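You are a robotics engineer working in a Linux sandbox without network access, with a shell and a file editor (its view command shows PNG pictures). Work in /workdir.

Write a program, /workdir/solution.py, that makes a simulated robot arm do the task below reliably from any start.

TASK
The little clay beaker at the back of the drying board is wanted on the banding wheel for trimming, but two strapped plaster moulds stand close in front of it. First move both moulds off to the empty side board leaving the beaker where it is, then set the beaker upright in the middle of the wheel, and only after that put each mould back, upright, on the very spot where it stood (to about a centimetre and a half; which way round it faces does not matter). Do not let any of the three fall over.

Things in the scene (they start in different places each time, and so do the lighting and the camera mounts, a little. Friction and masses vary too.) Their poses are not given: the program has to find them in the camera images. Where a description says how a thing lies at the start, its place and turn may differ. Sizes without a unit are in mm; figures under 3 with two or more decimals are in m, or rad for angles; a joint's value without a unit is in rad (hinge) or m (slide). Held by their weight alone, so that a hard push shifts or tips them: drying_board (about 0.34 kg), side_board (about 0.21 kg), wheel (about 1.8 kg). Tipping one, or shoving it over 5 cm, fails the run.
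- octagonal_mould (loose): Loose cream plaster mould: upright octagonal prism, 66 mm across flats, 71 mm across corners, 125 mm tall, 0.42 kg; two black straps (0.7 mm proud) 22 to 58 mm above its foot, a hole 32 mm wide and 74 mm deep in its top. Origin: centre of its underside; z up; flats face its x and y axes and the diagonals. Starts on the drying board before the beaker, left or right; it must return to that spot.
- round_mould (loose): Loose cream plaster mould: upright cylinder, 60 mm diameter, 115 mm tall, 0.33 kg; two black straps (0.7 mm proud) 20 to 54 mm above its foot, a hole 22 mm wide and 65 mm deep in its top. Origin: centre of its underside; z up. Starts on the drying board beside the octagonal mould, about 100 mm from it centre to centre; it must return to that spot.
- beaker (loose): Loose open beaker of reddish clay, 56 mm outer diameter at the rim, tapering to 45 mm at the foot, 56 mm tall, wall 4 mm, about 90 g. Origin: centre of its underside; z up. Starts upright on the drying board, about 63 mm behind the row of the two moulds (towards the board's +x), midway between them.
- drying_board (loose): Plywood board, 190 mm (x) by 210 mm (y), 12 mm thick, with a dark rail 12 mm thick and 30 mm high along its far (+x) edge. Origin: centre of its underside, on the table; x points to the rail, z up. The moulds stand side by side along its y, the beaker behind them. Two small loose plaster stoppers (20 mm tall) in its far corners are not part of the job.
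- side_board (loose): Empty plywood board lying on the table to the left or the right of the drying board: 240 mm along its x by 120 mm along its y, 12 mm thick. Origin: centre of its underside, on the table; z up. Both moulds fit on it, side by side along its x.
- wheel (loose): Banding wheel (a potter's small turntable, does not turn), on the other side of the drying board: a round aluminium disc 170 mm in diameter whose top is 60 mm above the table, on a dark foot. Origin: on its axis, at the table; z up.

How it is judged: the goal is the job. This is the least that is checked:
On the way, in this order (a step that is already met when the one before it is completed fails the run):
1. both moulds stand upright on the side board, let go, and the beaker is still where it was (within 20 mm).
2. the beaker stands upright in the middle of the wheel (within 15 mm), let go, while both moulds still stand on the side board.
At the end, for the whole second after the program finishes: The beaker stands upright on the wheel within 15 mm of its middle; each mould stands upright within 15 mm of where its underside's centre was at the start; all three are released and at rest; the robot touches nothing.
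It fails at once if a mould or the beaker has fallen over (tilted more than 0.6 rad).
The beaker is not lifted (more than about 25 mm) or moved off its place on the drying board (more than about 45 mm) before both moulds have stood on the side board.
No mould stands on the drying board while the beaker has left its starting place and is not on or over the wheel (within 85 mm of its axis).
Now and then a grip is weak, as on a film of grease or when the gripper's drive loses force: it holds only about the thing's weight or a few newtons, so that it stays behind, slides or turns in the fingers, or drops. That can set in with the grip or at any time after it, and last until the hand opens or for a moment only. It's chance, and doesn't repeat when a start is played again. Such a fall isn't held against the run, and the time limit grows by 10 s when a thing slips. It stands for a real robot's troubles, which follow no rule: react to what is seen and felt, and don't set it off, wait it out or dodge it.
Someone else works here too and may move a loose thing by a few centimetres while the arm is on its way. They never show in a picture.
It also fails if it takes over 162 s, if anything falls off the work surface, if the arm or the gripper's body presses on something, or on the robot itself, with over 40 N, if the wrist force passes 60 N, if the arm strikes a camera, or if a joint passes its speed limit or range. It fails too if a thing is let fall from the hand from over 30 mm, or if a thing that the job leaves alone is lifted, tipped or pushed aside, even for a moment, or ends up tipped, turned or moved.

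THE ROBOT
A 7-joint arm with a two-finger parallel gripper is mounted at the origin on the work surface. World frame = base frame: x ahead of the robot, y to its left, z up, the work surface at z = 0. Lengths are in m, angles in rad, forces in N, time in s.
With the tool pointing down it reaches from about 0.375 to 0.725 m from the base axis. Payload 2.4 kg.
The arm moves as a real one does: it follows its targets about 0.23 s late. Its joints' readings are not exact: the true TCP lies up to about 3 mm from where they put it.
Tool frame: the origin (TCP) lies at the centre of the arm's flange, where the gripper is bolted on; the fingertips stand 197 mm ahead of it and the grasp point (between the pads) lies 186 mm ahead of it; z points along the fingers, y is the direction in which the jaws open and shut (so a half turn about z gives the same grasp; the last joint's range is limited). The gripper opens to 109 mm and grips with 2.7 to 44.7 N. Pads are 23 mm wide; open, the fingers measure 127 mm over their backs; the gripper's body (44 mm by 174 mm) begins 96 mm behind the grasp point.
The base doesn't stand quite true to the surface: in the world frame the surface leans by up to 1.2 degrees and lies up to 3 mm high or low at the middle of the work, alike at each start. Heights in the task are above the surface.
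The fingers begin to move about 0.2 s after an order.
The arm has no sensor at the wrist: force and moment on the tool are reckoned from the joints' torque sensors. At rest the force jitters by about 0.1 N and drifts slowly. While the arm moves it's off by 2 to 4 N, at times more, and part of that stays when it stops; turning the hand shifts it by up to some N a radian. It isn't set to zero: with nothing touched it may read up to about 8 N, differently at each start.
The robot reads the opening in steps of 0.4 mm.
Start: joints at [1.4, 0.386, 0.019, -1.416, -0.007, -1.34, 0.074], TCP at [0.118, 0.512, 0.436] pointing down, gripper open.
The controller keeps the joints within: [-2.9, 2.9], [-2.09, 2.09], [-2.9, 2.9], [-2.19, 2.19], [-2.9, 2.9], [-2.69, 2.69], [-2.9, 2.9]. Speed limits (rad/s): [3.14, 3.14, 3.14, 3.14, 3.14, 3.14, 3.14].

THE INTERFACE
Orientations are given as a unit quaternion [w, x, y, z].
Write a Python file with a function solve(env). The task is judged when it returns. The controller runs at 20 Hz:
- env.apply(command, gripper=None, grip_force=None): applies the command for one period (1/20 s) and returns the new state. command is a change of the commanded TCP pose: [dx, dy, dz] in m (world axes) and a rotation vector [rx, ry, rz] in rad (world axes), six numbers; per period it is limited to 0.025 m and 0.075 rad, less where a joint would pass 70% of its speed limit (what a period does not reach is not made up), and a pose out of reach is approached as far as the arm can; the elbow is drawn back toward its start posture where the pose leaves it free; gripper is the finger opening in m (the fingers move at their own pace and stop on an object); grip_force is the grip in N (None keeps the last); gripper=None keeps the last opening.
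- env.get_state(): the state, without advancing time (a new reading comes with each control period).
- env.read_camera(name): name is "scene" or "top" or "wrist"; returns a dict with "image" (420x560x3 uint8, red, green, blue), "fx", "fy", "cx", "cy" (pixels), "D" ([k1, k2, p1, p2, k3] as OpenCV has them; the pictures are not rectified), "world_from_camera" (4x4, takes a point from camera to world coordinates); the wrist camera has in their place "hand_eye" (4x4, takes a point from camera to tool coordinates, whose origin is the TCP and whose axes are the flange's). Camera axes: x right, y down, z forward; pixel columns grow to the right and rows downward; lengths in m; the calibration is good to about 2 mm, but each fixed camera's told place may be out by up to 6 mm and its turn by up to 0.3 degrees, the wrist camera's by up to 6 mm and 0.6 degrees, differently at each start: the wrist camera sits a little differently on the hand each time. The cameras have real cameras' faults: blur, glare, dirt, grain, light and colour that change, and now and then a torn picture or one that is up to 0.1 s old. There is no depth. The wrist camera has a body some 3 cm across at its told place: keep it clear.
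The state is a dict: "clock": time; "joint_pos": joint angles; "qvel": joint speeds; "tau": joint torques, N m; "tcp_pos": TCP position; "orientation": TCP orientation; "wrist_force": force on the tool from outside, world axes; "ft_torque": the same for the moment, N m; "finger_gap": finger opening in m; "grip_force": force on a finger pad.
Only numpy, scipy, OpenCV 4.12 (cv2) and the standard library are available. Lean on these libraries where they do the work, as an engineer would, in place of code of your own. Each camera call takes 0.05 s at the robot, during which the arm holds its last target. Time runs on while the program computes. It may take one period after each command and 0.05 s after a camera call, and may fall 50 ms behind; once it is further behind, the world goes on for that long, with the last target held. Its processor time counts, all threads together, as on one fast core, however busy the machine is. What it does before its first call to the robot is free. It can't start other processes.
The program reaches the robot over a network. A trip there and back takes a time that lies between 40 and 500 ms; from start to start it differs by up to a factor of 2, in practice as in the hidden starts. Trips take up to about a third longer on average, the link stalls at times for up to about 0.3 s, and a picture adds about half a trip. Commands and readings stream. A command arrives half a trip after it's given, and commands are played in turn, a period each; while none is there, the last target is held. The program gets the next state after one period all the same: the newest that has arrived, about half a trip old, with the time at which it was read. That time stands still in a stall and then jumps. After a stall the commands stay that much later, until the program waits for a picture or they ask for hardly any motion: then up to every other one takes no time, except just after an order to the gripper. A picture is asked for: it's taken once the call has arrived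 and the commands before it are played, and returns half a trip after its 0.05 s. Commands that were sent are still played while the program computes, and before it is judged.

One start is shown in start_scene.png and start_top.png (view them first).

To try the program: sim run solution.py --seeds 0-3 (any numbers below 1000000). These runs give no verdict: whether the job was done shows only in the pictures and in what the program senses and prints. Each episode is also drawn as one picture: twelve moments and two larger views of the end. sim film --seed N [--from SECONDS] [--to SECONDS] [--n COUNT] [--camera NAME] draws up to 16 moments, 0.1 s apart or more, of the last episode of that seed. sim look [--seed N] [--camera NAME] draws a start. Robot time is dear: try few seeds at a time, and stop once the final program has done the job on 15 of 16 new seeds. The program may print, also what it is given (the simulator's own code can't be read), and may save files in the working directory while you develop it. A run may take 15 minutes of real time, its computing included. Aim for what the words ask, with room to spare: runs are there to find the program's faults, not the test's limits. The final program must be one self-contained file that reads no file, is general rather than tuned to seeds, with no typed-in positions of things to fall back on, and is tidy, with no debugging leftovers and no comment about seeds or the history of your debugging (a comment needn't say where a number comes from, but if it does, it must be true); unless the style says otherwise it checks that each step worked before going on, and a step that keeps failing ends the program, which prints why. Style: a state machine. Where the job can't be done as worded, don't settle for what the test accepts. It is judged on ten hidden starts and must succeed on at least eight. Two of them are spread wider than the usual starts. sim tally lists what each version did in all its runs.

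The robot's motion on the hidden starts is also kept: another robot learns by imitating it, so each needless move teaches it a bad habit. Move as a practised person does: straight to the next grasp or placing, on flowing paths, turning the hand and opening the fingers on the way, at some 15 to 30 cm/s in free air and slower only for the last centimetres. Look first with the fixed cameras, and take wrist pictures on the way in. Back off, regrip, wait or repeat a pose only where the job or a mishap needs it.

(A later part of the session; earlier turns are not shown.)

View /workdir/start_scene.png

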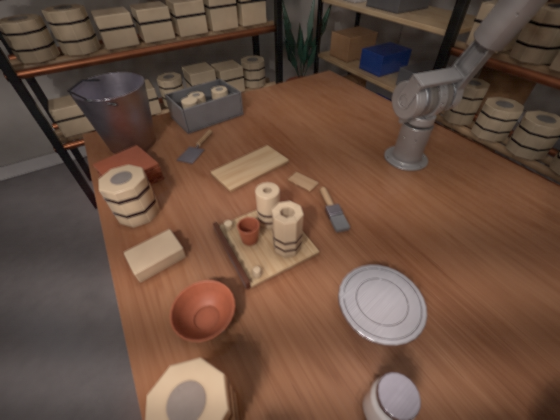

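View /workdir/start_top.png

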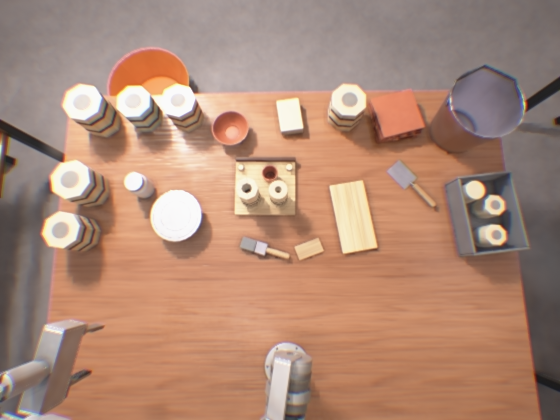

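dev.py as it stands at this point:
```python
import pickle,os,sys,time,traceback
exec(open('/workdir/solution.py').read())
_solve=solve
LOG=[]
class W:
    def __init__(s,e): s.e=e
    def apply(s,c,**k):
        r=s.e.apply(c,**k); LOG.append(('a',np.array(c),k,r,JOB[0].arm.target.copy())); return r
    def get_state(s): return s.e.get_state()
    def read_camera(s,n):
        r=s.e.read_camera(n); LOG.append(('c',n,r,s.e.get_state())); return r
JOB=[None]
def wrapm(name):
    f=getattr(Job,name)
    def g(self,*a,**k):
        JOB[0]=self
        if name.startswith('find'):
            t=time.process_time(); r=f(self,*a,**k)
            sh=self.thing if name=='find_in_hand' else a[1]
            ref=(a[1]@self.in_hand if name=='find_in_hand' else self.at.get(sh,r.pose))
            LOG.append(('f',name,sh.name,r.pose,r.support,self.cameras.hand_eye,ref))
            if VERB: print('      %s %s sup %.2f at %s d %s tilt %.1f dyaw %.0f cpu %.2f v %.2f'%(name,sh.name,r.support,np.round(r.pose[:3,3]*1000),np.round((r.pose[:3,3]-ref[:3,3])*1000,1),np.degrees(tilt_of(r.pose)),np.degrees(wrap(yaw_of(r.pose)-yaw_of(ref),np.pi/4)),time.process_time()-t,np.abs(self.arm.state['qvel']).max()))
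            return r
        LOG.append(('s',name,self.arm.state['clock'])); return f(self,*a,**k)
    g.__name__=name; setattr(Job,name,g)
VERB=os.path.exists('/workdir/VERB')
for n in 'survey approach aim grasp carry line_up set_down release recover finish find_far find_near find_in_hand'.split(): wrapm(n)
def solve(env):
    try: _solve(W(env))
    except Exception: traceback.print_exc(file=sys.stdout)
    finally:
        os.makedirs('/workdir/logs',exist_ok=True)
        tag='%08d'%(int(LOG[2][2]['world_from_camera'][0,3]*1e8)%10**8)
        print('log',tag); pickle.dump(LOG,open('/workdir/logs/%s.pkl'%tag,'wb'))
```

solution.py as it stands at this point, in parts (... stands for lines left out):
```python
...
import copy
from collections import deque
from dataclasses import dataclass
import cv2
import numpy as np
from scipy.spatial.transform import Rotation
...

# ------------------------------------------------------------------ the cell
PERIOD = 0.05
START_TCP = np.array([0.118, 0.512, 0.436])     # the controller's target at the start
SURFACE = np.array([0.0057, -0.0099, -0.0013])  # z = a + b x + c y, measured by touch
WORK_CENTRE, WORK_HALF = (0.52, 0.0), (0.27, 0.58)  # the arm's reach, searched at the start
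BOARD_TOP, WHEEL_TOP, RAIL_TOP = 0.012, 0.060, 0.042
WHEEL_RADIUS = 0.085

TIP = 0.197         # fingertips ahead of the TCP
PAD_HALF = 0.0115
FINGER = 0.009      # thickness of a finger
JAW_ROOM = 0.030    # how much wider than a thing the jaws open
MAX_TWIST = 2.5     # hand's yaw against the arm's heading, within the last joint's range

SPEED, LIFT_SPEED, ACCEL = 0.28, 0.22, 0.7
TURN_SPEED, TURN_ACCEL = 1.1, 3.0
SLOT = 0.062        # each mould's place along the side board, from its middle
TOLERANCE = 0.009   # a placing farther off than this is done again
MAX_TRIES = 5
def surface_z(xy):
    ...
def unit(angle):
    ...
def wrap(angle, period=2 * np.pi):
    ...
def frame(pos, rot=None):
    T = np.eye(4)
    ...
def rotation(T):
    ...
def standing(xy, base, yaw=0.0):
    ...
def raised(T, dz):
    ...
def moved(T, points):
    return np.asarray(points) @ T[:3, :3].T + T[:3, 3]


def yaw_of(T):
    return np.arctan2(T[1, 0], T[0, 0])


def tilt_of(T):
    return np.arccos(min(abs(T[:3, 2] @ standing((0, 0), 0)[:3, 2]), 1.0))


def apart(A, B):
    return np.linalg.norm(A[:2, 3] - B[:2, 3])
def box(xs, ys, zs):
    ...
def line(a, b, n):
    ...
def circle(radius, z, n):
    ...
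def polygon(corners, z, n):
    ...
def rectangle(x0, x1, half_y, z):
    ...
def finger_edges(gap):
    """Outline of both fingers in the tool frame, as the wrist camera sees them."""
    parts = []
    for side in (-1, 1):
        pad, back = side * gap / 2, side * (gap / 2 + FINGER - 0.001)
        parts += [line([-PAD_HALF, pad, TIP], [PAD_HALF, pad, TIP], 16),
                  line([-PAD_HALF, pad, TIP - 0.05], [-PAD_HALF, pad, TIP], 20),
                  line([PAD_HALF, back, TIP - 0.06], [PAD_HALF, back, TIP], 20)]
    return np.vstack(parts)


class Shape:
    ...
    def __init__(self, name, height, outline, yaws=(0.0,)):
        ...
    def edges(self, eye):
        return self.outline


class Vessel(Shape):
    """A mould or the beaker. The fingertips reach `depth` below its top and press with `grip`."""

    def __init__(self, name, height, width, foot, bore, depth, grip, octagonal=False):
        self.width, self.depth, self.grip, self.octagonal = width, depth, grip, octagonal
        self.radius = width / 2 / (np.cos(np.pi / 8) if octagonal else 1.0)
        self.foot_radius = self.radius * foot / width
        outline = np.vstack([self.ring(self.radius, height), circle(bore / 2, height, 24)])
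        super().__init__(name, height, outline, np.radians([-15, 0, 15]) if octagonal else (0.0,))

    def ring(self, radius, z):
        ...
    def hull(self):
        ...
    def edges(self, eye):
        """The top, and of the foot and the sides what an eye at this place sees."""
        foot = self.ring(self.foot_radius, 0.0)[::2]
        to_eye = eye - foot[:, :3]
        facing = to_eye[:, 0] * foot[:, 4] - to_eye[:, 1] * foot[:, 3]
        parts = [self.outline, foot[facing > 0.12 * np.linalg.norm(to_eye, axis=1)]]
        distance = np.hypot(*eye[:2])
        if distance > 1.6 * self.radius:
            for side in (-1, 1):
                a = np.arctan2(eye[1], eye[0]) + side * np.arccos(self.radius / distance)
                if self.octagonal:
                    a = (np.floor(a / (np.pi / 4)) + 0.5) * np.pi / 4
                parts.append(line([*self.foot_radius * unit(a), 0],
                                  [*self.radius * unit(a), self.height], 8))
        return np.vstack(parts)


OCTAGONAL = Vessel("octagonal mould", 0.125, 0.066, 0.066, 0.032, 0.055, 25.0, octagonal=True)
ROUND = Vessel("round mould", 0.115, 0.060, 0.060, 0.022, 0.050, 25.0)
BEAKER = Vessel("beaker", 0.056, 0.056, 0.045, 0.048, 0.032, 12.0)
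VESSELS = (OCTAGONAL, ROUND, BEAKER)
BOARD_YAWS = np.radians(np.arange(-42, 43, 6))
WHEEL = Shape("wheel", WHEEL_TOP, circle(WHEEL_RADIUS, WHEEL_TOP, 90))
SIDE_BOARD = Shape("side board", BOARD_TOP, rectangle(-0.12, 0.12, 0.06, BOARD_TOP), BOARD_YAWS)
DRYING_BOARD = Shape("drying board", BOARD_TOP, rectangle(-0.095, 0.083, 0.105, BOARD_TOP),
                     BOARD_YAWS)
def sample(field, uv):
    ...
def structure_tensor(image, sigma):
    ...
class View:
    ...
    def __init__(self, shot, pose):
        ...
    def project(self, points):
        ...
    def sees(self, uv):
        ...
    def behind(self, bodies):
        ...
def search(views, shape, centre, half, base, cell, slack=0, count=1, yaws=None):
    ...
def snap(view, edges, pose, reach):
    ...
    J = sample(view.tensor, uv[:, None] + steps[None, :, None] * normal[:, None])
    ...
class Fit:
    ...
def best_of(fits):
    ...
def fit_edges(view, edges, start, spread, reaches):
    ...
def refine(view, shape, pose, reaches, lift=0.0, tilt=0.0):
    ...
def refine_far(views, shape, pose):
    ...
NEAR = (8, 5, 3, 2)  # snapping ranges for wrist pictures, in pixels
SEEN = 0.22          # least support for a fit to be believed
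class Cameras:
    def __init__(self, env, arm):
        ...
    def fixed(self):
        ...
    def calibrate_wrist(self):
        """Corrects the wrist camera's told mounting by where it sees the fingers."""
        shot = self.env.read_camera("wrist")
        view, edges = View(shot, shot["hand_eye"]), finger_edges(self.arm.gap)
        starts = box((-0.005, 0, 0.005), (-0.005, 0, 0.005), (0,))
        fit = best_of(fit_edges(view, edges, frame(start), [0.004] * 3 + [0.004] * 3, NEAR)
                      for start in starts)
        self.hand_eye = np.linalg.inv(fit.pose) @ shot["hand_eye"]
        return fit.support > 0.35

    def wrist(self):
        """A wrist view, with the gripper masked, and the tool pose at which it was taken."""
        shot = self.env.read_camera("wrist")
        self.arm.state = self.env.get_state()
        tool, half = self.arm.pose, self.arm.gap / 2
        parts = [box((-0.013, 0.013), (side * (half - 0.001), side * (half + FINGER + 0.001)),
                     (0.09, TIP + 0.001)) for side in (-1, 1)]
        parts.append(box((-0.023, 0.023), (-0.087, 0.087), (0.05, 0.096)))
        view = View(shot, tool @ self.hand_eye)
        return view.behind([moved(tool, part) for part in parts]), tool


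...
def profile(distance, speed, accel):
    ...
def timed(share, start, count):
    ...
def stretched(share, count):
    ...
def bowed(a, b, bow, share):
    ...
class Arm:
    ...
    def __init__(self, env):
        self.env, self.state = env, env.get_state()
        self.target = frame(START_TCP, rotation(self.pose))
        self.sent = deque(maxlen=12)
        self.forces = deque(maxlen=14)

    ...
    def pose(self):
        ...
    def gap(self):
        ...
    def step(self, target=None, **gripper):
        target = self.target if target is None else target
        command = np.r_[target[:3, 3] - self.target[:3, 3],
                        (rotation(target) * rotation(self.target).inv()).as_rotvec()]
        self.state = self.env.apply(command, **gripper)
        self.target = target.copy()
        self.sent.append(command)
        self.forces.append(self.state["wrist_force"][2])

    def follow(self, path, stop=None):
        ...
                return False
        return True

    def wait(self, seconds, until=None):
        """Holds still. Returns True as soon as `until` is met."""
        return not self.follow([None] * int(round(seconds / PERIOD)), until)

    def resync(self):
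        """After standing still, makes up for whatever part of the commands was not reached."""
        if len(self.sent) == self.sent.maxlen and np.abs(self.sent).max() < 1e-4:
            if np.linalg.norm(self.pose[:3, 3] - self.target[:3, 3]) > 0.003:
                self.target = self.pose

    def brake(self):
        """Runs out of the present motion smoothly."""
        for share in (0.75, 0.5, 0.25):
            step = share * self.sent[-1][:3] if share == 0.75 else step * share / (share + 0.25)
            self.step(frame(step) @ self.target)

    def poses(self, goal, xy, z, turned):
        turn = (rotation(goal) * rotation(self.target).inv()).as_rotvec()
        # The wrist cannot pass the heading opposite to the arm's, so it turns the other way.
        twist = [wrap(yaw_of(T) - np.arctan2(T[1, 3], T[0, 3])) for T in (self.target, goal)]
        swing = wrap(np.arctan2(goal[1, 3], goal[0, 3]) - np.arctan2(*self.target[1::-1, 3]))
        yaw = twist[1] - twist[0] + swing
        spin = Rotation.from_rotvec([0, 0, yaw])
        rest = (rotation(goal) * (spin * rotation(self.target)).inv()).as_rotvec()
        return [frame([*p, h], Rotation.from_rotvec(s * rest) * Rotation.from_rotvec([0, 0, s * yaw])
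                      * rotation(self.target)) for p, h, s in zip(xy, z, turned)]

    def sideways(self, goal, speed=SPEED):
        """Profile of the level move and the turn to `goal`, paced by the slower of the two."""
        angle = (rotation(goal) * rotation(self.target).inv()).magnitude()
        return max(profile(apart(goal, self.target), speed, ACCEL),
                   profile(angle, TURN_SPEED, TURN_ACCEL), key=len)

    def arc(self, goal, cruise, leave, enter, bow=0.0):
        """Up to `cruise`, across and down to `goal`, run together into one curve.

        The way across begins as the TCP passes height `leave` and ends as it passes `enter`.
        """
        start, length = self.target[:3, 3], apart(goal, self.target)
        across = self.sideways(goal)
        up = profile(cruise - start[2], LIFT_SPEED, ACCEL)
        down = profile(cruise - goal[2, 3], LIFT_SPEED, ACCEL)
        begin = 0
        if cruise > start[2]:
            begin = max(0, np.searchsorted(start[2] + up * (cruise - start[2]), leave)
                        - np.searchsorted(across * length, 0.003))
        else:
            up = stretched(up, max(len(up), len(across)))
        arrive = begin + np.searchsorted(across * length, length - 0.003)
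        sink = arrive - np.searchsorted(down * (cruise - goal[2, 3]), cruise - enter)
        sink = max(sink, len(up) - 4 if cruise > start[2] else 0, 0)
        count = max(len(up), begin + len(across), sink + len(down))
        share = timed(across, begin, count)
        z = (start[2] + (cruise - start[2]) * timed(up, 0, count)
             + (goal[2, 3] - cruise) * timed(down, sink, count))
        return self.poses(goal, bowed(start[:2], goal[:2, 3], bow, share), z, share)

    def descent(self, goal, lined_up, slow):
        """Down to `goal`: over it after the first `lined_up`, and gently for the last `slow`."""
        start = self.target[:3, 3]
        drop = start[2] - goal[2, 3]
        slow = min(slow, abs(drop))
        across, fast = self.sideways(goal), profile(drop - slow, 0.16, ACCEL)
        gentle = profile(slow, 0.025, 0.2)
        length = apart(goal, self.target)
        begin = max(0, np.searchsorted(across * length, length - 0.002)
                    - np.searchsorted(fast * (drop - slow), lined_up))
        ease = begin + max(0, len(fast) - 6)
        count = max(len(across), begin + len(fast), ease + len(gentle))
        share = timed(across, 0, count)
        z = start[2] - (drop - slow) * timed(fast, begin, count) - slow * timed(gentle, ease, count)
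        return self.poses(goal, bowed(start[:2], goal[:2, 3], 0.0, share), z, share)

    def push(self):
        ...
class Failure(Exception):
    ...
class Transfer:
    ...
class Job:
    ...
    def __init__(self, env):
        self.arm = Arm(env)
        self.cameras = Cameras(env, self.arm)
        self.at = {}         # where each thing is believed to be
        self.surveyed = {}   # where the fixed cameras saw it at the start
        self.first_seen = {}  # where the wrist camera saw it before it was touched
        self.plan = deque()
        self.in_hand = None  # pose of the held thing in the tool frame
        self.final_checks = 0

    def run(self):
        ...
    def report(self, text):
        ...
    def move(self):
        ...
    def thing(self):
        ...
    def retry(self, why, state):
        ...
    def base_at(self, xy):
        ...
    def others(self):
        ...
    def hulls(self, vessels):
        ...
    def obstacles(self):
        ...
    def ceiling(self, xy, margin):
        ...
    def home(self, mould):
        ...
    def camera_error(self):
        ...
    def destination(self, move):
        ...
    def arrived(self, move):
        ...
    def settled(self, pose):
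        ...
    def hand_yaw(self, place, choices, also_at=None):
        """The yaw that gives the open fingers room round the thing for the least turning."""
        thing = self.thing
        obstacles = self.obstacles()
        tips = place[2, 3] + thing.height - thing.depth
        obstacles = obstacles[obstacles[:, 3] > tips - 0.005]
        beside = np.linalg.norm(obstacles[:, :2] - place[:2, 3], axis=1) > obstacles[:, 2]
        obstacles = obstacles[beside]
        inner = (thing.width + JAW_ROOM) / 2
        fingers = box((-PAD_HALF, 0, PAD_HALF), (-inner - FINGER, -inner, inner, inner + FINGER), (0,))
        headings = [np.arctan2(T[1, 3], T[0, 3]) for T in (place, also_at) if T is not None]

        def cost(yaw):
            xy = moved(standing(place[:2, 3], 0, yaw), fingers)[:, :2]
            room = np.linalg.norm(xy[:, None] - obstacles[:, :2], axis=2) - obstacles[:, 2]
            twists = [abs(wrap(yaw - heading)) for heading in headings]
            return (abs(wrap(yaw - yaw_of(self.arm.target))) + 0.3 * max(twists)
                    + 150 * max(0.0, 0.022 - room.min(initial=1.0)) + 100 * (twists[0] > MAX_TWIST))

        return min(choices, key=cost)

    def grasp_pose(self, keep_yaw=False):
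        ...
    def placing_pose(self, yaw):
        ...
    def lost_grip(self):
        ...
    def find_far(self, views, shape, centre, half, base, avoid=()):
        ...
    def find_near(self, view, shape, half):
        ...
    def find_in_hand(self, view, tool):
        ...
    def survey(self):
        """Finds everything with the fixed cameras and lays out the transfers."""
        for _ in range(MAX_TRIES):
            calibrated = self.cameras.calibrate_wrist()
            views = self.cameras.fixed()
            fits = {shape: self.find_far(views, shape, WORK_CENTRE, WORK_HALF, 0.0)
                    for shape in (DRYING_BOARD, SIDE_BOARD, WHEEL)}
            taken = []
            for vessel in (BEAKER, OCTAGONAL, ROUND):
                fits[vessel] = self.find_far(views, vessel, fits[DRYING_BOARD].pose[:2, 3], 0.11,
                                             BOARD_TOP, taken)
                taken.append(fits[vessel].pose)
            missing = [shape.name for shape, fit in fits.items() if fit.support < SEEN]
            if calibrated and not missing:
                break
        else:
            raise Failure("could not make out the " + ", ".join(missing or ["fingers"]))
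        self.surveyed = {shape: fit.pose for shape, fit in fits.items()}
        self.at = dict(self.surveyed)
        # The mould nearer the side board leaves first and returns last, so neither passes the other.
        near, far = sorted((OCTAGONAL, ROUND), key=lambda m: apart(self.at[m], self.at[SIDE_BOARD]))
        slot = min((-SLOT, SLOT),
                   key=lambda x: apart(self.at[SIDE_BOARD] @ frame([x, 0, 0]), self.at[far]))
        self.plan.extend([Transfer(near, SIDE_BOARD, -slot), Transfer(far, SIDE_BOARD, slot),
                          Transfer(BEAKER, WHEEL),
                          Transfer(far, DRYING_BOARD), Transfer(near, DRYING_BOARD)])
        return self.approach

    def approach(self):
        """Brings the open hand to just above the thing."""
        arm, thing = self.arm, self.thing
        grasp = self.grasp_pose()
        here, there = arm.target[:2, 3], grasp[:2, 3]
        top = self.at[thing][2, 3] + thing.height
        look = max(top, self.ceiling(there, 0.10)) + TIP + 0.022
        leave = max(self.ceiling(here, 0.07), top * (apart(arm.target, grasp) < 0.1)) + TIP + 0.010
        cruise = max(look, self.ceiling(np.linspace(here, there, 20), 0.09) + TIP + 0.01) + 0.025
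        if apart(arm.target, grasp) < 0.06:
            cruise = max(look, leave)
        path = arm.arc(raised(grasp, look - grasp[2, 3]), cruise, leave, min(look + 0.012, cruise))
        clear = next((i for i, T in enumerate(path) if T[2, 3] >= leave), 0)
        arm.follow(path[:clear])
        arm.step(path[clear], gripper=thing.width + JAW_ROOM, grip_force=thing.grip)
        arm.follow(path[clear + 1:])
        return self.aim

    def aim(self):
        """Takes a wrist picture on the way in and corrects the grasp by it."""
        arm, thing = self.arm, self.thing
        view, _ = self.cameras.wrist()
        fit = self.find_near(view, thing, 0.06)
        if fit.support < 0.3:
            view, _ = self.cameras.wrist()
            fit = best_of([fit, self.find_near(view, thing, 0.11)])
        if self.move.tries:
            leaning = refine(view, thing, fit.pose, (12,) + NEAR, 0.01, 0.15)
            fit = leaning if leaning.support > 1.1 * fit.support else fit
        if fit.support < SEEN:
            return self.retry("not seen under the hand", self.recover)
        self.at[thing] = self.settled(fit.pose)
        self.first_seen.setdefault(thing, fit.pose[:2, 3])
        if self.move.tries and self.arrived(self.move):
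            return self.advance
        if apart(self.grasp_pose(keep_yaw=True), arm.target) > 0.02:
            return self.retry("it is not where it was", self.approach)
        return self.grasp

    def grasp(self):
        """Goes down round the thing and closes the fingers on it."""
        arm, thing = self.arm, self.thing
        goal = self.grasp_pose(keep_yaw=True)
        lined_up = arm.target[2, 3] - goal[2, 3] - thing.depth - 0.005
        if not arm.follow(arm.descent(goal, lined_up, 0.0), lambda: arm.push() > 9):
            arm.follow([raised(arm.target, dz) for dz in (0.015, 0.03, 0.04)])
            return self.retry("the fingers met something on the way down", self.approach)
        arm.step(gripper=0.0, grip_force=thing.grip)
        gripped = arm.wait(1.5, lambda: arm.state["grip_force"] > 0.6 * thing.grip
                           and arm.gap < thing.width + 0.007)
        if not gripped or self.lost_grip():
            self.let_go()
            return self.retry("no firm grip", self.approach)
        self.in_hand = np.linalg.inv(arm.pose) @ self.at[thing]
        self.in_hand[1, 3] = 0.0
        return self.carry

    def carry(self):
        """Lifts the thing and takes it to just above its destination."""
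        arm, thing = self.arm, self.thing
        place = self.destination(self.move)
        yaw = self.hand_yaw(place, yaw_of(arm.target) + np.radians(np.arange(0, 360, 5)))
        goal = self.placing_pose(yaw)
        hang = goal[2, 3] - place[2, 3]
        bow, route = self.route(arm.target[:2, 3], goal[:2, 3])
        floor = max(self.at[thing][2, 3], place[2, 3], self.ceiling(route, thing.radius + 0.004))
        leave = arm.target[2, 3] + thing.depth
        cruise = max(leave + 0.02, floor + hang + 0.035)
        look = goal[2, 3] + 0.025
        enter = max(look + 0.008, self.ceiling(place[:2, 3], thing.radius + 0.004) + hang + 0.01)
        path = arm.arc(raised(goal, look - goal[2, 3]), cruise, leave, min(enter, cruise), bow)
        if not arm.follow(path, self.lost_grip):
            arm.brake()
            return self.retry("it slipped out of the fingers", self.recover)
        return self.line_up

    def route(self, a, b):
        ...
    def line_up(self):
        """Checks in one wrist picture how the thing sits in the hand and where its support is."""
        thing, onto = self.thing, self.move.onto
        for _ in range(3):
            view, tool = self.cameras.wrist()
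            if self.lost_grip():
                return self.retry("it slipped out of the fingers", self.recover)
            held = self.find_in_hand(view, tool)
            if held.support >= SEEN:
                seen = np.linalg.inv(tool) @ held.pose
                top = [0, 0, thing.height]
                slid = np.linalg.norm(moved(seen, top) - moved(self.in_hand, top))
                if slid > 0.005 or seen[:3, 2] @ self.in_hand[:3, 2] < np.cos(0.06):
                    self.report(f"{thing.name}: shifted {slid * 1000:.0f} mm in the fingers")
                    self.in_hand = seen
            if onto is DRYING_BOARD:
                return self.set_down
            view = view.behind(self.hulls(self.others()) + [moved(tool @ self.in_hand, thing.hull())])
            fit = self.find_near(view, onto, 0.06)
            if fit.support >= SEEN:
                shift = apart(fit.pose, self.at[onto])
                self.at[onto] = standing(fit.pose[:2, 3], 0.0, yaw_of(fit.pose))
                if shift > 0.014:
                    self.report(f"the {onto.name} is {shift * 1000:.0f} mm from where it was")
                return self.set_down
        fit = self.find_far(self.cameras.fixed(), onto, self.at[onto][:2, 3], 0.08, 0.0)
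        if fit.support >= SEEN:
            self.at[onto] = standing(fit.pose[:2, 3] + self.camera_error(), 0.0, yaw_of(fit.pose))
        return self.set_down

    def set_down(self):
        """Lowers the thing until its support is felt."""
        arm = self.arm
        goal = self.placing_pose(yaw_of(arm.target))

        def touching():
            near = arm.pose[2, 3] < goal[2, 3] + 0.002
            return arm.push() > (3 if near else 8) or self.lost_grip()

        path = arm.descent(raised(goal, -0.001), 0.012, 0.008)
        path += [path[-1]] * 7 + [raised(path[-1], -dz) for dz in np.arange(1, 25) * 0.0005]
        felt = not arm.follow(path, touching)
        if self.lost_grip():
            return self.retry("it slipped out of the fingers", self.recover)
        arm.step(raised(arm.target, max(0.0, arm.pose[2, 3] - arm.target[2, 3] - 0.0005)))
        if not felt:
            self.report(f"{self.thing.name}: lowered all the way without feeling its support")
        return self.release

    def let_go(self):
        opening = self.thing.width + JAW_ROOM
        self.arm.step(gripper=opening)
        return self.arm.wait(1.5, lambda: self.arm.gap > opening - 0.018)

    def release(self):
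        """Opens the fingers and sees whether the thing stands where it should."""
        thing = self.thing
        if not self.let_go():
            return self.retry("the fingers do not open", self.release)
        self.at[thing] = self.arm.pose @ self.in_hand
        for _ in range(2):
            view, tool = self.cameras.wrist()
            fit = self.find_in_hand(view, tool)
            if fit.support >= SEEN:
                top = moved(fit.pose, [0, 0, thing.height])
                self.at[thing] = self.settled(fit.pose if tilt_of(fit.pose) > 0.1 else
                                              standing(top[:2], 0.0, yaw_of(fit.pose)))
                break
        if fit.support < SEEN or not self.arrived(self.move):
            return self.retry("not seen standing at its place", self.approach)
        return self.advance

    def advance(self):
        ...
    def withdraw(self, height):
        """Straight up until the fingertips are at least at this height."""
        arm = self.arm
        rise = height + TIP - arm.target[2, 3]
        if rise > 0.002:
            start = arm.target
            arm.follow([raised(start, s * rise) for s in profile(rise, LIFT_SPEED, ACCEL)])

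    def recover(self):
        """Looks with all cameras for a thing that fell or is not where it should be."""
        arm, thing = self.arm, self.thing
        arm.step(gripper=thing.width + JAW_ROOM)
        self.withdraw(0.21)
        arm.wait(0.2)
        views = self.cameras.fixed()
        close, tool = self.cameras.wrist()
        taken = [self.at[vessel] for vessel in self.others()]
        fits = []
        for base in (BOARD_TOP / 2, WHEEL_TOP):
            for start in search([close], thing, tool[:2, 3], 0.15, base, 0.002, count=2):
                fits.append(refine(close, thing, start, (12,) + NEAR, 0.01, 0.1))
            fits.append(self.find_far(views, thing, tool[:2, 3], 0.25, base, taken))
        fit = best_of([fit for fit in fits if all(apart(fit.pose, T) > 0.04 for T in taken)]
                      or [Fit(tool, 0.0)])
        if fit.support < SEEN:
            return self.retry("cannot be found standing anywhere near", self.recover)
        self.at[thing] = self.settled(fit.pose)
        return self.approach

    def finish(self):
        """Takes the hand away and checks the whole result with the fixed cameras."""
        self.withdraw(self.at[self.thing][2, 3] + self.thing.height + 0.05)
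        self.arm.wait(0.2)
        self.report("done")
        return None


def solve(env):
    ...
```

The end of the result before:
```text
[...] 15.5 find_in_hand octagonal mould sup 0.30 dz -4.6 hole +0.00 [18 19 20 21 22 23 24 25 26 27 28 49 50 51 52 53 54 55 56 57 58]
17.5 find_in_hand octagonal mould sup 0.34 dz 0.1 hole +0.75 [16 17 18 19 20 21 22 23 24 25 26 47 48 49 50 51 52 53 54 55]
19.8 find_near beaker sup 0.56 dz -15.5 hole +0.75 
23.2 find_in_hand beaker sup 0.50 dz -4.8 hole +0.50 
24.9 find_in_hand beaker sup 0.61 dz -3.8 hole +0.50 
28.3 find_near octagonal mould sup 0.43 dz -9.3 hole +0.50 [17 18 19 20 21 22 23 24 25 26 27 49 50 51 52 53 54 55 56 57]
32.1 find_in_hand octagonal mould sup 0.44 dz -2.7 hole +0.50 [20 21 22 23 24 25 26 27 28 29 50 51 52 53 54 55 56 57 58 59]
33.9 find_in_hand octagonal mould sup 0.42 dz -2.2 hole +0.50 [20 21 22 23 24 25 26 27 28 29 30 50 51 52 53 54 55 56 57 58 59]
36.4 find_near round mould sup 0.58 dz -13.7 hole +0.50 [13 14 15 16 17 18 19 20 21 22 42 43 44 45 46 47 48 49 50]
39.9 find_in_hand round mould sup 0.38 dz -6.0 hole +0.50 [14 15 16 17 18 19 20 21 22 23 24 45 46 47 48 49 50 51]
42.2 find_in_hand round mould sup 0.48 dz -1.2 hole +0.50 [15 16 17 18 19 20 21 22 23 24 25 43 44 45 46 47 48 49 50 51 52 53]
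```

```bash
cd /workdir; cat > ed.py <<'E'
s=open('solution.py').read()
def rep(a,b):
    global s
    assert s.count(a)==1,(s.count(a),a)
    s=s.replace(a,b)
def between(a,b,new):
    global s
    i=s.index(a);j=s.index(b,i); s=s[:i]+new+s[j:]
rep("pad, back = side * gap / 2, side * (gap / 2 + FINGER - 0.001)","pad, back = side * (gap / 2 + BEVEL), side * (gap / 2 + FINGER - BEVEL)")
rep("WHEEL_RADIUS = 0.085\n","WHEEL_RADIUS = 0.085\nBEVEL = 0.0004      # edges are rounded, so they show this far inside the nominal outline\nSTRAP = 0.009       # width of a mould's strap\nPICTURE_AGE = 0.1   # how much older a wrist picture is than the state that comes with it\n")
between("    def __init__(self, name, height, width","    def ring(",'''    def __init__(self, name, height, width, foot, bore, depth, grip, straps=None, octagonal=False):
        self.width, self.depth, self.grip, self.octagonal = width, depth, grip, octagonal
        self.radius = width / 2 / (np.cos(np.pi / 8) if octagonal else 1.0)
        self.foot_radius = self.radius * foot / width
        if straps:
            low, high = straps
            self.bands = np.vstack([self.ring(self.radius + 0.0007, z)[1::3]
                                    for z in (low, low + STRAP, high - STRAP, high)])
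        else:
            self.bands = self.ring(self.foot_radius, 0.0)[::2]
        outline = np.vstack([self.ring(self.radius - BEVEL, height),
                             circle(bore / 2 + BEVEL, height, 24)])
        super().__init__(name, height, outline, np.radians([-15, 0, 15]) if octagonal else (0.0,))

''')
between('        """The top, and of the foot',"        distance = np.hypot",'''        """The top, and what an eye at this place sees of the sides and the straps or foot."""
        to_eye = eye - self.bands[:, :3]
        facing = to_eye[:, 0] * self.bands[:, 4] - to_eye[:, 1] * self.bands[:, 3]
        parts = [self.outline, self.bands[facing > 0.1 * np.linalg.norm(to_eye, axis=1)]]
''')
between("OCTAGONAL = Vessel","VESSELS =",'''OCTAGONAL = Vessel("octagonal mould", height=0.125, width=0.066, foot=0.066, bore=0.032,
                   depth=0.055, grip=20.0, straps=(0.022, 0.058), octagonal=True)
ROUND = Vessel("round mould", height=0.115, width=0.060, foot=0.060, bore=0.022,
               depth=0.050, grip=18.0, straps=(0.020, 0.054))
BEAKER = Vessel("beaker", height=0.056, width=0.056, foot=0.045, bore=0.048,
                depth=0.032, grip=12.0)
''')
between('        shot = self.env.read_camera("wrist")\n        self.arm.state',"        parts = [box",'''        arm = self.arm
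        before, then = arm.pose, arm.state["clock"]
        shot = self.env.read_camera("wrist")
        arm.state = self.env.get_state()
        back = PICTURE_AGE / max(arm.state["clock"] - then, PICTURE_AGE)
        tool = frame(back * (before - arm.pose)[:3, 3]) @ arm.pose
        half = arm.gap / 2
''')
rep("        self.sent = deque(maxlen=12)\n","        self.velocity = np.zeros(3)  # of the target, per period\n")
rep("        self.sent.append(command)\n","        self.velocity = command[:3]\n")
between("    def resync(","    def sideways(",'''    def resync(self):
        """With the arm at rest: forgets any part of the commands that it could not carry out."""
        if np.linalg.norm(self.pose[:3, 3] - self.target[:3, 3]) > 0.005:
            self.target = self.pose

    def brake(self):
        """Runs out of the present motion smoothly."""
        self.follow([frame(share * self.velocity) @ self.target for share in (0.75, 1.25, 1.5)])

    def spin_to(self, goal):
        """The yaw that leads to `goal` the way round that the last joint allows."""
        headings = [heading_of(self.target), heading_of(goal)]
        twists = wrap(np.array([yaw_of(self.target), yaw_of(goal)]) - headings)
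        return twists[1] - twists[0] + wrap(headings[1] - headings[0])

    def poses(self, goal, z, share, bow=0.0):
        """Targets at heights `z` that have each gone `share` of the way across to `goal`."""
        start, spin = rotation(self.target), np.array([0, 0, self.spin_to(goal)])
        lean = (rotation(goal) * (Rotation.from_rotvec(spin) * start).inv()).as_rotvec()
        turns = (Rotation.from_rotvec(np.outer(share, lean))
                 * Rotation.from_rotvec(np.outer(share, spin)) * start)
        xy = bowed(self.target[:2, 3], goal[:2, 3], bow, share)
        return [frame([*p, h], turn) for p, h, turn in zip(xy, z, turns)]

''')
rep('''        angle = (rotation(goal) * rotation(self.target).inv()).magnitude()
''','''        angle = max(abs(self.spin_to(goal)),
                    (rotation(goal) * rotation(self.target).inv()).magnitude())
''')
rep("def sideways(self, goal, speed=SPEED)","def sideways(self, goal)")
rep("profile(apart(goal, self.target), speed, ACCEL)","profile(apart(goal, self.target), SPEED, ACCEL)")
rep("def tilt_of(T):",'def heading_of(T):\n    return np.arctan2(T[1, 3], T[0, 3])\n\n\ndef tilt_of(T):')
rep("headings = [np.arctan2(T[1, 3], T[0, 3]) for T","headings = [heading_of(T) for T")
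rep('''        The way across begins as the TCP passes height `leave` and ends as it passes `enter`.
''','''        The way across begins as the TCP passes height `leave` and is over before it passes
        `enter`. The curve ends going straight down, so that a picture can be taken on the move.
''')
rep("down = profile(cruise - goal[2, 3], LIFT_SPEED, ACCEL)","down = profile(cruise - goal[2, 3], LIFT_SPEED, ACCEL / 2)")
rep("sink = max(sink, len(up) - 4 if cruise > start[2] else 0, 0)\n        count = max(len(up), begin + len(across), sink + len(down))",
    "sink = max(sink, arrive + 9 - len(down), len(up) - 4 if cruise > start[2] else 0, 0)\n        count = max(len(up), begin + len(across), sink + len(down) - 3)")
rep("return self.poses(goal, bowed(start[:2], goal[:2, 3], bow, share), z, share)","return self.poses(goal, z, share, bow)")
rep("return self.poses(goal, bowed(start[:2], goal[:2, 3], 0.0, share), z, share)","return self.poses(goal, z, share)")
rep("+ TIP + 0.022\n","+ TIP + 0.018\n")
rep("+ TIP + 0.01) + 0.025","+ TIP) + 0.04")
between("    def grasp(self):","    def carry(",'''    def reach(self):
        """Goes down round the thing; the fingers get their order just before the hand arrives."""
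        arm, thing = self.arm, self.thing
        goal = self.grasp_pose(keep_yaw=True)
        lined_up = arm.target[2, 3] - goal[2, 3] - thing.depth - 0.005
        path = arm.descent(goal, lined_up, 0.0)
        if not arm.follow(path[:-3], lambda: arm.push() > 9):
            arm.follow([raised(arm.target, dz) for dz in (0.015, 0.03, 0.04)])
            return self.retry("the fingers met something on the way down", self.approach)
        arm.step(path[-3], gripper=0.0, grip_force=thing.grip)
        arm.follow(path[-2:])
        return self.grip

    def grip(self):
        """Waits until the fingers press on the thing."""
        arm, thing = self.arm, self.thing
        firm = arm.wait(1.3, lambda: self.lost_grip() or (arm.state["grip_force"] > 0.6 * thing.grip
                                                          and arm.gap < thing.width + 0.007))
        if self.lost_grip():
            self.let_go()
            return self.retry("nothing between the fingers", self.approach)
        if not firm:
            self.let_go()
            if self.move.tries:
                return self.retry("no firm grip", self.approach)
            arm.step(gripper=0.0, grip_force=thing.grip)
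            return self.retry("no firm grip", self.grip)
        arm.resync()
        self.in_hand = np.linalg.inv(arm.pose) @ self.at[thing]
        self.in_hand[1, 3] = 0.0
        return self.carry

''')
rep("return self.grasp\n","return self.reach\n")
rep('''        cruise = max(leave + 0.02, floor + hang + 0.035)
        look = goal[2, 3] + 0.025
''','''        look = goal[2, 3] + 0.65 * thing.depth
        cruise = max(leave + 0.02, floor + hang + 0.035, look + 0.035)
''')
rep("if slid > 0.005 or","if slid > 0.006 or")
rep("np.cos(0.06)","np.cos(0.07)")
rep("raised(goal, -0.001), 0.012","raised(goal, -0.0015), 0.018")
rep('''        opening = self.thing.width + JAW_ROOM
        self.arm.step(gripper=opening)
        return self.arm.wait(1.5, lambda: self.arm.gap > opening - 0.018)''','''        self.arm.step(gripper=self.thing.width + JAW_ROOM)
        return self.arm.wait(1.5, lambda: self.arm.gap > self.thing.width + 0.007)''')
rep("        self.at[thing] = self.arm.pose @ self.in_hand\n","        self.arm.resync()\n        self.at[thing] = self.arm.pose @ self.in_hand\n")
between('        self.arm.wait(0.2)\n        self.report("done")',"def solve",'''        views = self.cameras.fixed()
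        for move in self.last_moves:
            if move is self.move or move.tries >= 2:
                continue
            wanted = self.destination(move)
            taken = [self.at[vessel] for vessel in VESSELS if vessel is not move.thing]
            fit = self.find_far(views, move.thing, wanted[:2, 3], 0.06, move.onto.height, taken)
            seen = frame([*self.camera_error(), 0]) @ fit.pose
            if fit.support > 0.35 and apart(seen, wanted) > 0.015:
                self.at[move.thing] = seen
                self.plan = deque([move])
                return self.retry("it is no longer at its place", self.approach)
        self.report("done")
        return None


''')
rep("        self.final_checks = 0\n","        self.last_moves = []  # the transfers that make up the final state\n")
rep('''        self.plan.extend([Transfer(near, SIDE_BOARD, -slot), Transfer(far, SIDE_BOARD, slot),
                          Transfer(BEAKER, WHEEL),
                          Transfer(far, DRYING_BOARD), Transfer(near, DRYING_BOARD)])
''','''        self.last_moves = [Transfer(BEAKER, WHEEL),
                           Transfer(far, DRYING_BOARD), Transfer(near, DRYING_BOARD)]
        self.plan.extend([Transfer(near, SIDE_BOARD, -slot), Transfer(far, SIDE_BOARD, slot),
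                          *self.last_moves])
''')
open('solution.py','w').write(s)
E
python3 ed.py; sed -i 's/aim grasp carry/aim reach grip carry/' dev.py; sim run dev.py --seeds 9,11,6,0 || sim run dev.py --seeds 8-11
```

```text
seed 9: ran (44.68 s, 0.58 s of it while the program computed)
  peaks (forces smoothed over 0.04 s; joint_speed as a share of its limit): {'wrist_N': 11.87, 'joint_speed': 0.24}; upsets: ['side_board was moved 22 mm at 7.1 s']
  printed:
          find_far drying board sup 0.46 at [676. -61.  -1.] d [0. 0. 0.] tilt 0.0 dyaw 0 cpu 0.12 v 0.00
          find_far side board sup 0.63 at [543. 281.  -0.] d [0. 0. 0.] tilt 0.0 dyaw 0 cpu 0.12 v 0.00
          find_far wheel sup 0.58 at [ 499. -338.    1.] d [0. 0. 0.] tilt 0.0 dyaw 0 cpu 0.02 v 0.00
          find_far beaker sup 0.47 at [702. -58.  11.] d [0. 0. 0.] tilt 0.0 dyaw 0 cpu 0.02 v 0.00
          find_far octagonal mould sup 0.35 at [623. -25.  12.] d [0. 0. 0.] tilt 0.0 dyaw 0 cpu 0.02 v 0.00
          find_far round mould sup 0.38 at [ 647. -116.   11.] d [0. 0. 0.] tilt 0.0 dyaw 0 cpu 0.02 v 0.00
          find_near octagonal mould sup 0.46 at [623. -30.  13.] d [ 0.7 -5.1  1.8] tilt 0.0 dyaw -1 cpu 0.02 v 0.12
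          find_in_hand octagonal mould sup 0.43 at [484. 265.  71.] d [-1.7 -0.8 -1. ] tilt 1.5 dyaw 5 cpu 0.04 v 0.17
          find_near side board sup 0.76 at [523. 267.  -1.] d [-19.9 -14.6  -1. ] tilt 0.1 dyaw -0 cpu 0.02 v 0.17
       7.8 s  the side board is 25 mm from where it was
          find_in_hand octagonal mould sup 0.46 at [462. 254.  13.] d [-1.4 -2.6  0.8] tilt 0.4 dyaw -1 cpu 0.03 v 0.01
       9.7 s  octagonal mould stands on the side board, 3.3 mm from its place
          find_near round mould sup 0.53 at [ 647. -121.   11.] d [-0.5 -4.7 -0.1] tilt 0.0 dyaw 0 cpu 0.01 v 0.09
          find_in_hand round mould sup 0.53 at [582. 268.  66.] d [ 0.4 -1.5 -0.8] tilt 1.8 dyaw 0 cpu 0.03 v 0.13
          find_near side board sup 0.79 at [523. 266.   0.] d [-0.5 -0.9 -0. ] tilt 0.0 dyaw 0 cpu 0.02 v 0.13
          find_in_hand round mould sup 0.50 at [582. 271.  10.] d [-1.7 -4.8 -1.1] tilt 0.7 dyaw 0 cpu 0.03 v 0.03
      17.9 s  round mould stands on the side board, 5.6 mm from its place
          find_near beaker sup 0.46 at [701. -58.  13.] d [-1.  -0.1  2.1] tilt 0.0 dyaw 0 cpu 0.01 v 0.17
          find_in_hand beaker sup 0.46 at [ 505. -334.  103.] d [-0.8 -1.4 -0.9] tilt 1.2 dyaw -0 cpu 0.00 v 0.16
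          find_near wheel sup 0.67 at [ 498. -347.   -5.] d [-1.6 -8.9 -5.9] tilt 0.0 dyaw 0 cpu 0.02 v 0.16
          find_in_hand beaker sup 0.49 at [ 497. -349.   60.] d [-1.1 -1.4 -0.6] tilt 0.4 dyaw 0 cpu 0.00 v 0.01
      25.3 s  beaker stands on the wheel, 2.5 mm from its place
          find_near round mould sup 0.51 at [584. 267.   9.] d [-1.  -3.3 -2.6] tilt 0.0 dyaw 0 cpu 0.02 v 0.12
          find_in_hand round mould sup 0.51 at [ 648. -116.   65.] d [ 1.6 -0.1 -1.6] tilt 0.9 dyaw -0 cpu 0.00 v 0.19
          find_in_hand round mould sup 0.51 at [ 647. -121.    9.] d [-0.4  1.3 -1.9] tilt 0.1 dyaw 0 cpu 0.00 v 0.01
      34.2 s  round mould stands on the drying board, 1.8 mm from its place
          find_near octagonal mould sup 0.53 at [466. 248.  13.] d [ 2.  -5.6  0.1] tilt 0.0 dyaw 1 cpu 0.02 v 0.12
          find_in_hand octagonal mould sup 0.48 at [619. -24.  64.] d [-0.4  1.2 -3.7] tilt 1.1 dyaw 1 cpu 0.00 v 0.13
          find_in_hand octagonal mould sup 0.43 at [625. -32.  12.] d [-0.2 -1.1  1.2] tilt 0.6 dyaw 2 cpu 0.00 v 0.01
      42.1 s  octagonal mould stands on the drying board, 1.4 mm from its place
          find_far beaker sup 0.30 at [ 503. -344.   61.] d [ 6.2  5.8 -0.1] tilt 0.0 dyaw 0 cpu 0.02 v 0.40
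          find_far round mould sup 0.32 at [ 648. -113.   11.] d [-0.2  8.  -0. ] tilt 0.0 dyaw 0 cpu 0.01 v 0.40
      42.9 s  done
    log 31994179
seed 11: ran (42.98 s, 0.46 s of it while the program computed)
  peaks (forces smoothed over 0.04 s; joint_speed as a share of its limit): {'wrist_N': 16.03, 'joint_speed': 0.23}
  printed:
          find_far drying board sup 0.50 at [567.  97.  -0.] d [0. 0. 0.] tilt 0.0 dyaw 0 cpu 0.17 v 0.00
          find_far side board sup 0.60 at [428. 417.   1.] d [0. 0. 0.] tilt 0.0 dyaw 0 cpu 0.17 v 0.00
          find_far wheel sup 0.65 at [ 481. -198.    1.] d [0. 0. 0.] tilt 0.0 dyaw 0 cpu 0.03 v 0.00
          find_far beaker sup 0.50 at [594.  98.  12.] d [0. 0. 0.] tilt 0.0 dyaw 0 cpu 0.02 v 0.00
          find_far octagonal mould sup 0.43 at [527. 155.  12.] d [0. 0. 0.] tilt 0.0 dyaw 0 cpu 0.04 v 0.00
          find_far round mould sup 0.46 at [506.  67.  13.] d [0. 0. 0.] tilt 0.0 dyaw 0 cpu 0.03 v 0.00
          find_near octagonal mould sup 0.45 at [532. 156.  12.] d [4.2 0.2 0.2] tilt 0.1 dyaw -3 cpu 0.02 v 0.13
          find_in_hand octagonal mould sup 0.43 at [375. 416.  72.] d [0.6 0.  1.8] tilt 1.1 dyaw 1 cpu 0.01 v 0.14
          find_near side board sup 0.75 at [439. 414.  -2.] d [10.6 -2.8 -2.9] tilt 0.0 dyaw -0 cpu 0.03 v 0.14
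          find_in_hand octagonal mould sup 0.45 at [377. 422.  15.] d [-1.6 -1.1  1.2] tilt 0.7 dyaw 1 cpu 0.01 v 0.03
       9.1 s  octagonal mould stands on the side board, 2.3 mm from its place
          find_near round mould sup 0.47 at [508.  66.   9.] d [ 1.4 -1.2 -3.4] tilt 0.0 dyaw 0 cpu 0.01 v 0.15
          find_in_hand round mould sup 0.51 at [501. 396.  66.] d [ 0.4  0.6 -0.8] tilt 1.4 dyaw -0 cpu 0.00 v 0.14
          find_near side board sup 0.73 at [435. 417.   2.] d [-3.9  3.   1.2] tilt 0.0 dyaw 0 cpu 0.02 v 0.14
          find_in_hand round mould sup 0.47 at [497. 408.  10.] d [-0.3  0.5 -1.4] tilt 1.3 dyaw 0 cpu 0.00 v 0.02
      16.9 s  round mould stands on the side board, 2.3 mm from its place
          find_near beaker sup 0.48 at [596. 103.  13.] d [2.2 5.1 1.1] tilt 0.0 dyaw 0 cpu 0.02 v 0.19
          find_in_hand beaker sup 0.53 at [ 484. -194.  100.] d [-0.3  0.  -1.5] tilt 0.6 dyaw -0 cpu 0.00 v 0.14
          find_near wheel sup 0.72 at [ 485. -198.   -2.] d [ 4.  -0.3 -3.2] tilt 0.0 dyaw 0 cpu 0.01 v 0.14
          find_in_hand beaker sup 0.51 at [ 486. -199.   60.] d [0.3 0.7 0.1] tilt 0.4 dyaw 0 cpu 0.00 v 0.02
      24.0 s  beaker stands on the wheel, 1.3 mm from its place
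          find_near round mould sup 0.47 at [496. 404.  10.] d [-1.2 -1.3 -2.6] tilt 0.0 dyaw 0 cpu 0.02 v 0.12
          find_in_hand round mould sup 0.51 at [508.  71.  65.] d [-0.5 -0.9 -1.1] tilt 0.9 dyaw -0 cpu 0.00 v 0.18
          find_in_hand round mould sup 0.50 at [507.  65.  10.] d [-1.6  0.4 -1.7] tilt 0.2 dyaw 0 cpu 0.00 v 0.01
      32.5 s  round mould stands on the drying board, 0.3 mm from its place
          find_near octagonal mould sup 0.53 at [379. 417.  18.] d [ 1.3 -4.1  4.4] tilt 0.1 dyaw -0 cpu 0.02 v 0.07
          find_in_hand octagonal mould sup 0.53 at [529. 160.  69.] d [ 0.5 -0.4  1.6] tilt 0.7 dyaw 0 cpu 0.00 v 0.09
          find_in_hand octagonal mould sup 0.52 at [532. 155.  13.] d [-0.9  0.2  1.6] tilt 0.6 dyaw 1 cpu 0.00 v 0.01
      40.4 s  octagonal mould stands on the drying board, 2.0 mm from its place
          find_far beaker sup 0.50 at [ 481. -200.   61.] d [-5.1 -0.8  0.1] tilt 0.0 dyaw -0 cpu 0.02 v 0.41
          find_far round mould sup 0.23 at [505.  68.  13.] d [-3.   2.3  0. ] tilt 0.0 dyaw 0 cpu 0.02 v 0.41
      41.2 s  done
    log 31660899
seed 6: ran (45.8 s, 0.55 s of it while the program computed)
  peaks (forces smoothed over 0.04 s; joint_speed as a share of its limit): {'wrist_N': 20.59, 'joint_speed': 0.27}
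  printed:
          find_far drying board sup 0.36 at [666.  78.  -1.] d [0. 0. 0.] tilt 0.0 dyaw 0 cpu 0.12 v 0.00
          find_far side board sup 0.64 at [572. 404.  -1.] d [0. 0. 0.] tilt 0.0 dyaw 0 cpu 0.12 v 0.00
          find_far wheel sup 0.57 at [ 555. -223.    0.] d [0. 0. 0.] tilt 0.0 dyaw 0 cpu 0.02 v 0.00
          find_far beaker sup 0.37 at [703.  72.  11.] d [0. 0. 0.] tilt 0.0 dyaw 0 cpu 0.02 v 0.00
          find_far octagonal mould sup 0.41 at [642. 130.  11.] d [0. 0. 0.] tilt 0.0 dyaw 0 cpu 0.02 v 0.00
          find_far round mould sup 0.46 at [631.  32.  11.] d [0. 0. 0.] tilt 0.0 dyaw 0 cpu 0.02 v 0.00
          find_near octagonal mould sup 0.46 at [638. 135.  13.] d [-3.5  5.3  2. ] tilt 0.1 dyaw 8 cpu 0.02 v 0.11
          find_in_hand octagonal mould sup 0.33 at [499. 393.  22.] d [ -7.7 -12.  -41.8] tilt 5.6 dyaw -0 cpu 0.05 v 0.12
       7.7 s  octagonal mould: shifted 43 mm in the fingers
          find_near side board sup 0.70 at [574. 401.  -4.] d [ 1.9 -2.8 -3.7] tilt 0.0 dyaw -0 cpu 0.03 v 0.12
       9.8 s  octagonal mould: lowered all the way without feeling its support
          find_in_hand octagonal mould sup 0.16 at [508. 408. -36.] d [  1.3   0.1 -31.5] tilt 1.4 dyaw 17 cpu 0.03 v 0.00
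          find_in_hand octagonal mould sup 0.20 at [513. 429. -57.] d [  7.   21.2 -52.3] tilt 9.7 dyaw -1 cpu 0.03 v 0.00
      10.7 s  octagonal mould: not seen standing at its place
          find_near octagonal mould sup 0.44 at [509. 414.  12.] d [ 2.6  6.7 16.2] tilt 0.6 dyaw -0 cpu 0.01 v 0.12
      11.6 s  octagonal mould stands on the side board, 6.4 mm from its place
          find_near round mould sup 0.46 at [629.  33.   9.] d [-2.3  1.6 -2.9] tilt 0.0 dyaw 0 cpu 0.01 v 0.14
          find_in_hand round mould sup 0.44 at [626. 389.  59.] d [ 1.6 -1.9 -1.4] tilt 1.0 dyaw 0 cpu 0.00 v 0.10
          find_near side board sup 0.71 at [574. 396.  -1.] d [-0.4 -5.  -0.2] tilt 0.0 dyaw 0 cpu 0.02 v 0.10
          find_in_hand round mould sup 0.45 at [630. 390.   9.] d [ 0.1 -4.4  1.5] tilt 0.6 dyaw -0 cpu 0.03 v 0.01
      19.4 s  round mould stands on the side board, 4.8 mm from its place
          find_near beaker sup 0.38 at [698.  75.  12.] d [-4.5  3.   1.8] tilt 0.0 dyaw 0 cpu 0.01 v 0.17
          find_in_hand beaker sup 0.42 at [ 558. -212.   99.] d [ 1.9  0.2 -0.6] tilt 1.2 dyaw 0 cpu 0.00 v 0.15
          find_near wheel sup 0.55 at [ 553. -224.   -5.] d [-2.3 -1.5 -5.4] tilt 0.0 dyaw 0 cpu 0.02 v 0.15
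          find_in_hand beaker sup 0.44 at [ 552. -219.   59.] d [2.1 0.1 1.9] tilt 0.7 dyaw 0 cpu 0.00 v 0.03
      26.6 s  beaker stands on the wheel, 4.7 mm from its place
          find_near round mould sup 0.53 at [629. 390.   8.] d [-1.8 -0.9 -2.9] tilt 0.0 dyaw 0 cpu 0.02 v 0.12
          find_in_hand round mould sup 0.38 at [630.  37.  60.] d [-0.1 -1.  -3.8] tilt 0.6 dyaw -0 cpu 0.04 v 0.15
          find_in_hand round mould sup 0.42 at [629.  32.   8.] d [-0.4  0.5 -3. ] tilt 0.5 dyaw 0 cpu 0.01 v 0.01
      35.2 s  round mould stands on the drying board, 2.3 mm from its place
          find_near octagonal mould sup 0.47 at [513. 408.  12.] d [ 6.3 -0.6  0.2] tilt 0.1 dyaw -0 cpu 0.02 v 0.13
          find_in_hand octagonal mould sup 0.40 at [636. 140.  68.] d [0.5 0.8 2.5] tilt 0.7 dyaw 2 cpu 0.03 v 0.09
          find_in_hand octagonal mould sup 0.38 at [637. 135.  15.] d [-1.5  0.3  4.4] tilt 1.1 dyaw 2 cpu 0.04 v 0.02
      43.0 s  octagonal mould stands on the drying board, 2.8 mm from its place
          find_far beaker sup 0.30 at [ 553. -220.   61.] d [ 0.6 -0.7  0.1] tilt 0.0 dyaw 0 cpu 0.02 v 0.23
          find_far round mould sup 0.40 at [629.  33.  11.] d [-0.6  1.9 -0. ] tilt 0.0 dyaw 0 cpu 0.01 v 0.23
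      43.9 s  done
    log 34655770
seed 0: ran (45.97 s, 0.54 s of it while the program computed)
  peaks (forces smoothed over 0.04 s; joint_speed as a share of its limit): {'wrist_N': 17.56, 'joint_speed': 0.46}
  printed:
          find_far drying board sup 0.44 at [558.  -4.   0.] d [0. 0. 0.] tilt 0.0 dyaw 0 cpu 0.13 v 0.00
          find_far side board sup 0.59 at [ 422. -259.    2.] d [0. 0. 0.] tilt 0.0 dyaw 0 cpu 0.12 v 0.00
          find_far wheel sup 0.67 at [441. 344.   1.] d [0. 0. 0.] tilt 0.0 dyaw 0 cpu 0.02 v 0.00
          find_far beaker sup 0.44 at [585.  -5.  12.] d [0. 0. 0.] tilt 0.0 dyaw 0 cpu 0.01 v 0.00
          find_far octagonal mould sup 0.40 at [536.  58.  12.] d [0. 0. 0.] tilt 0.0 dyaw 0 cpu 0.02 v 0.00
          find_far round mould sup 0.44 at [507. -52.  13.] d [0. 0. 0.] tilt 0.0 dyaw 0 cpu 0.02 v 0.00
          find_near round mould sup 0.34 at [508. -53.  11.] d [ 1.  -0.6 -2.1] tilt 0.0 dyaw 0 cpu 0.03 v 0.15
          find_in_hand round mould sup 0.44 at [ 364. -262.   68.] d [-0.1 -2.1 -2.1] tilt 0.7 dyaw -0 cpu 0.00 v 0.19
          find_near side board sup 0.77 at [ 424. -259.    1.] d [ 2.8 -0.  -0.6] tilt 0.0 dyaw 0 cpu 0.02 v 0.19
          find_in_hand round mould sup 0.41 at [ 364. -266.   13.] d [ 0.4 -1.2 -0.2] tilt 0.7 dyaw -0 cpu 0.00 v 0.02
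       8.6 s  round mould stands on the side board, 1.5 mm from its place
          find_near octagonal mould sup 0.28 at [537.  56.  16.] d [ 1.1 -1.8  3.6] tilt 0.0 dyaw 1 cpu 0.01 v 0.14
          find_near octagonal mould sup 0.29 at [538.  57.  15.] d [ 1.7 -0.6  2.9] tilt 0.0 dyaw 1 cpu 0.03 v 0.08
          find_in_hand octagonal mould sup 0.43 at [ 482. -247.   72.] d [-0.2  0.4 -0.8] tilt 0.1 dyaw 0 cpu 0.00 v 0.14
          find_near side board sup 0.78 at [ 423. -259.    3.] d [-1.5  0.2  0.8] tilt 0.0 dyaw 0 cpu 0.02 v 0.14
          find_in_hand octagonal mould sup 0.41 at [ 485. -253.   14.] d [-1.   1.   1.3] tilt 0.5 dyaw 0 cpu 0.00 v 0.01
      15.9 s  octagonal mould stands on the side board, 2.5 mm from its place
          find_near beaker sup 0.46 at [585.  -9.  14.] d [ 0.1 -3.5  2.3] tilt 0.0 dyaw 0 cpu 0.02 v 0.19
      20.0 s  beaker: it slipped out of the fingers
          find_far beaker sup 0.50 at [584. -18.   6.] d [-1.1 -9.3 -6. ] tilt 0.0 dyaw 0 cpu 0.06 v 0.01
          find_far beaker sup 0.29 at [575. -15.  60.] d [-10.4  -6.4  48.1] tilt 0.0 dyaw 0 cpu 0.06 v 0.01
          find_near beaker sup 0.45 at [585. -13.  12.] d [0.5 4.9 0.3] tilt 0.0 dyaw 0 cpu 0.02 v 0.16
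          find_in_hand beaker sup 0.47 at [447. 332. 101.] d [ 0.3  0.3 -2. ] tilt 0.4 dyaw 0 cpu 0.00 v 0.16
          find_near wheel sup 0.67 at [443. 337.  -2.] d [ 2.5 -6.6 -2.7] tilt 0.0 dyaw 0 cpu 0.02 v 0.16
          find_in_hand beaker sup 0.55 at [444. 337.  59.] d [ 0.3  1.4 -1.3] tilt 0.8 dyaw 0 cpu 0.00 v 0.01
      28.2 s  beaker stands on the wheel, 1.8 mm from its place
          find_near octagonal mould sup 0.35 at [ 485. -243.   14.] d [-1.7  9.1  1.2] tilt 0.0 dyaw 1 cpu 0.02 v 0.15
          find_in_hand octagonal mould sup 0.46 at [538.  56.  68.] d [0.7 0.1 1.9] tilt 0.7 dyaw -1 cpu 0.01 v 0.15
          find_in_hand octagonal mould sup 0.46 at [539.  65.  13.] d [0.5 0.3 4.1] tilt 0.7 dyaw -1 cpu 0.00 v 0.00
      36.5 s  octagonal mould stands on the drying board, 8.2 mm from its place
          find_near round mould sup 0.44 at [ 363. -262.   14.] d [-1.3  3.3 -0.4] tilt 0.0 dyaw 0 cpu 0.01 v 0.18
          find_in_hand round mould sup 0.45 at [503. -53.  60.] d [-1.  -0.4 -2. ] tilt 0.7 dyaw -0 cpu 0.00 v 0.13
          find_in_hand round mould sup 0.45 at [508. -46.  10.] d [-1.2  0.   0.4] tilt 0.1 dyaw -0 cpu 0.00 v 0.01
      43.4 s  round mould stands on the drying board, 7.5 mm from its place
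          find_far beaker sup 0.45 at [444. 335.  61.] d [-0.8 -1.5  0. ] tilt 0.0 dyaw 0 cpu 0.01 v 0.37
          find_far octagonal mould sup 0.34 at [539.  64.  12.] d [-3.5  0.2  0. ] tilt 0.0 dyaw -2 cpu 0.02 v 0.37
      44.2 s  done
    log 32676880
seed 0 drawn, picture: /workdir/pics/film_18_0.png
seed 6 drawn, picture: /workdir/pics/film_18_6.png
seed 9 drawn, picture: /workdir/pics/film_18_9.png
seed 11 drawn, picture: /workdir/pics/film_18_11.png
4 run
```

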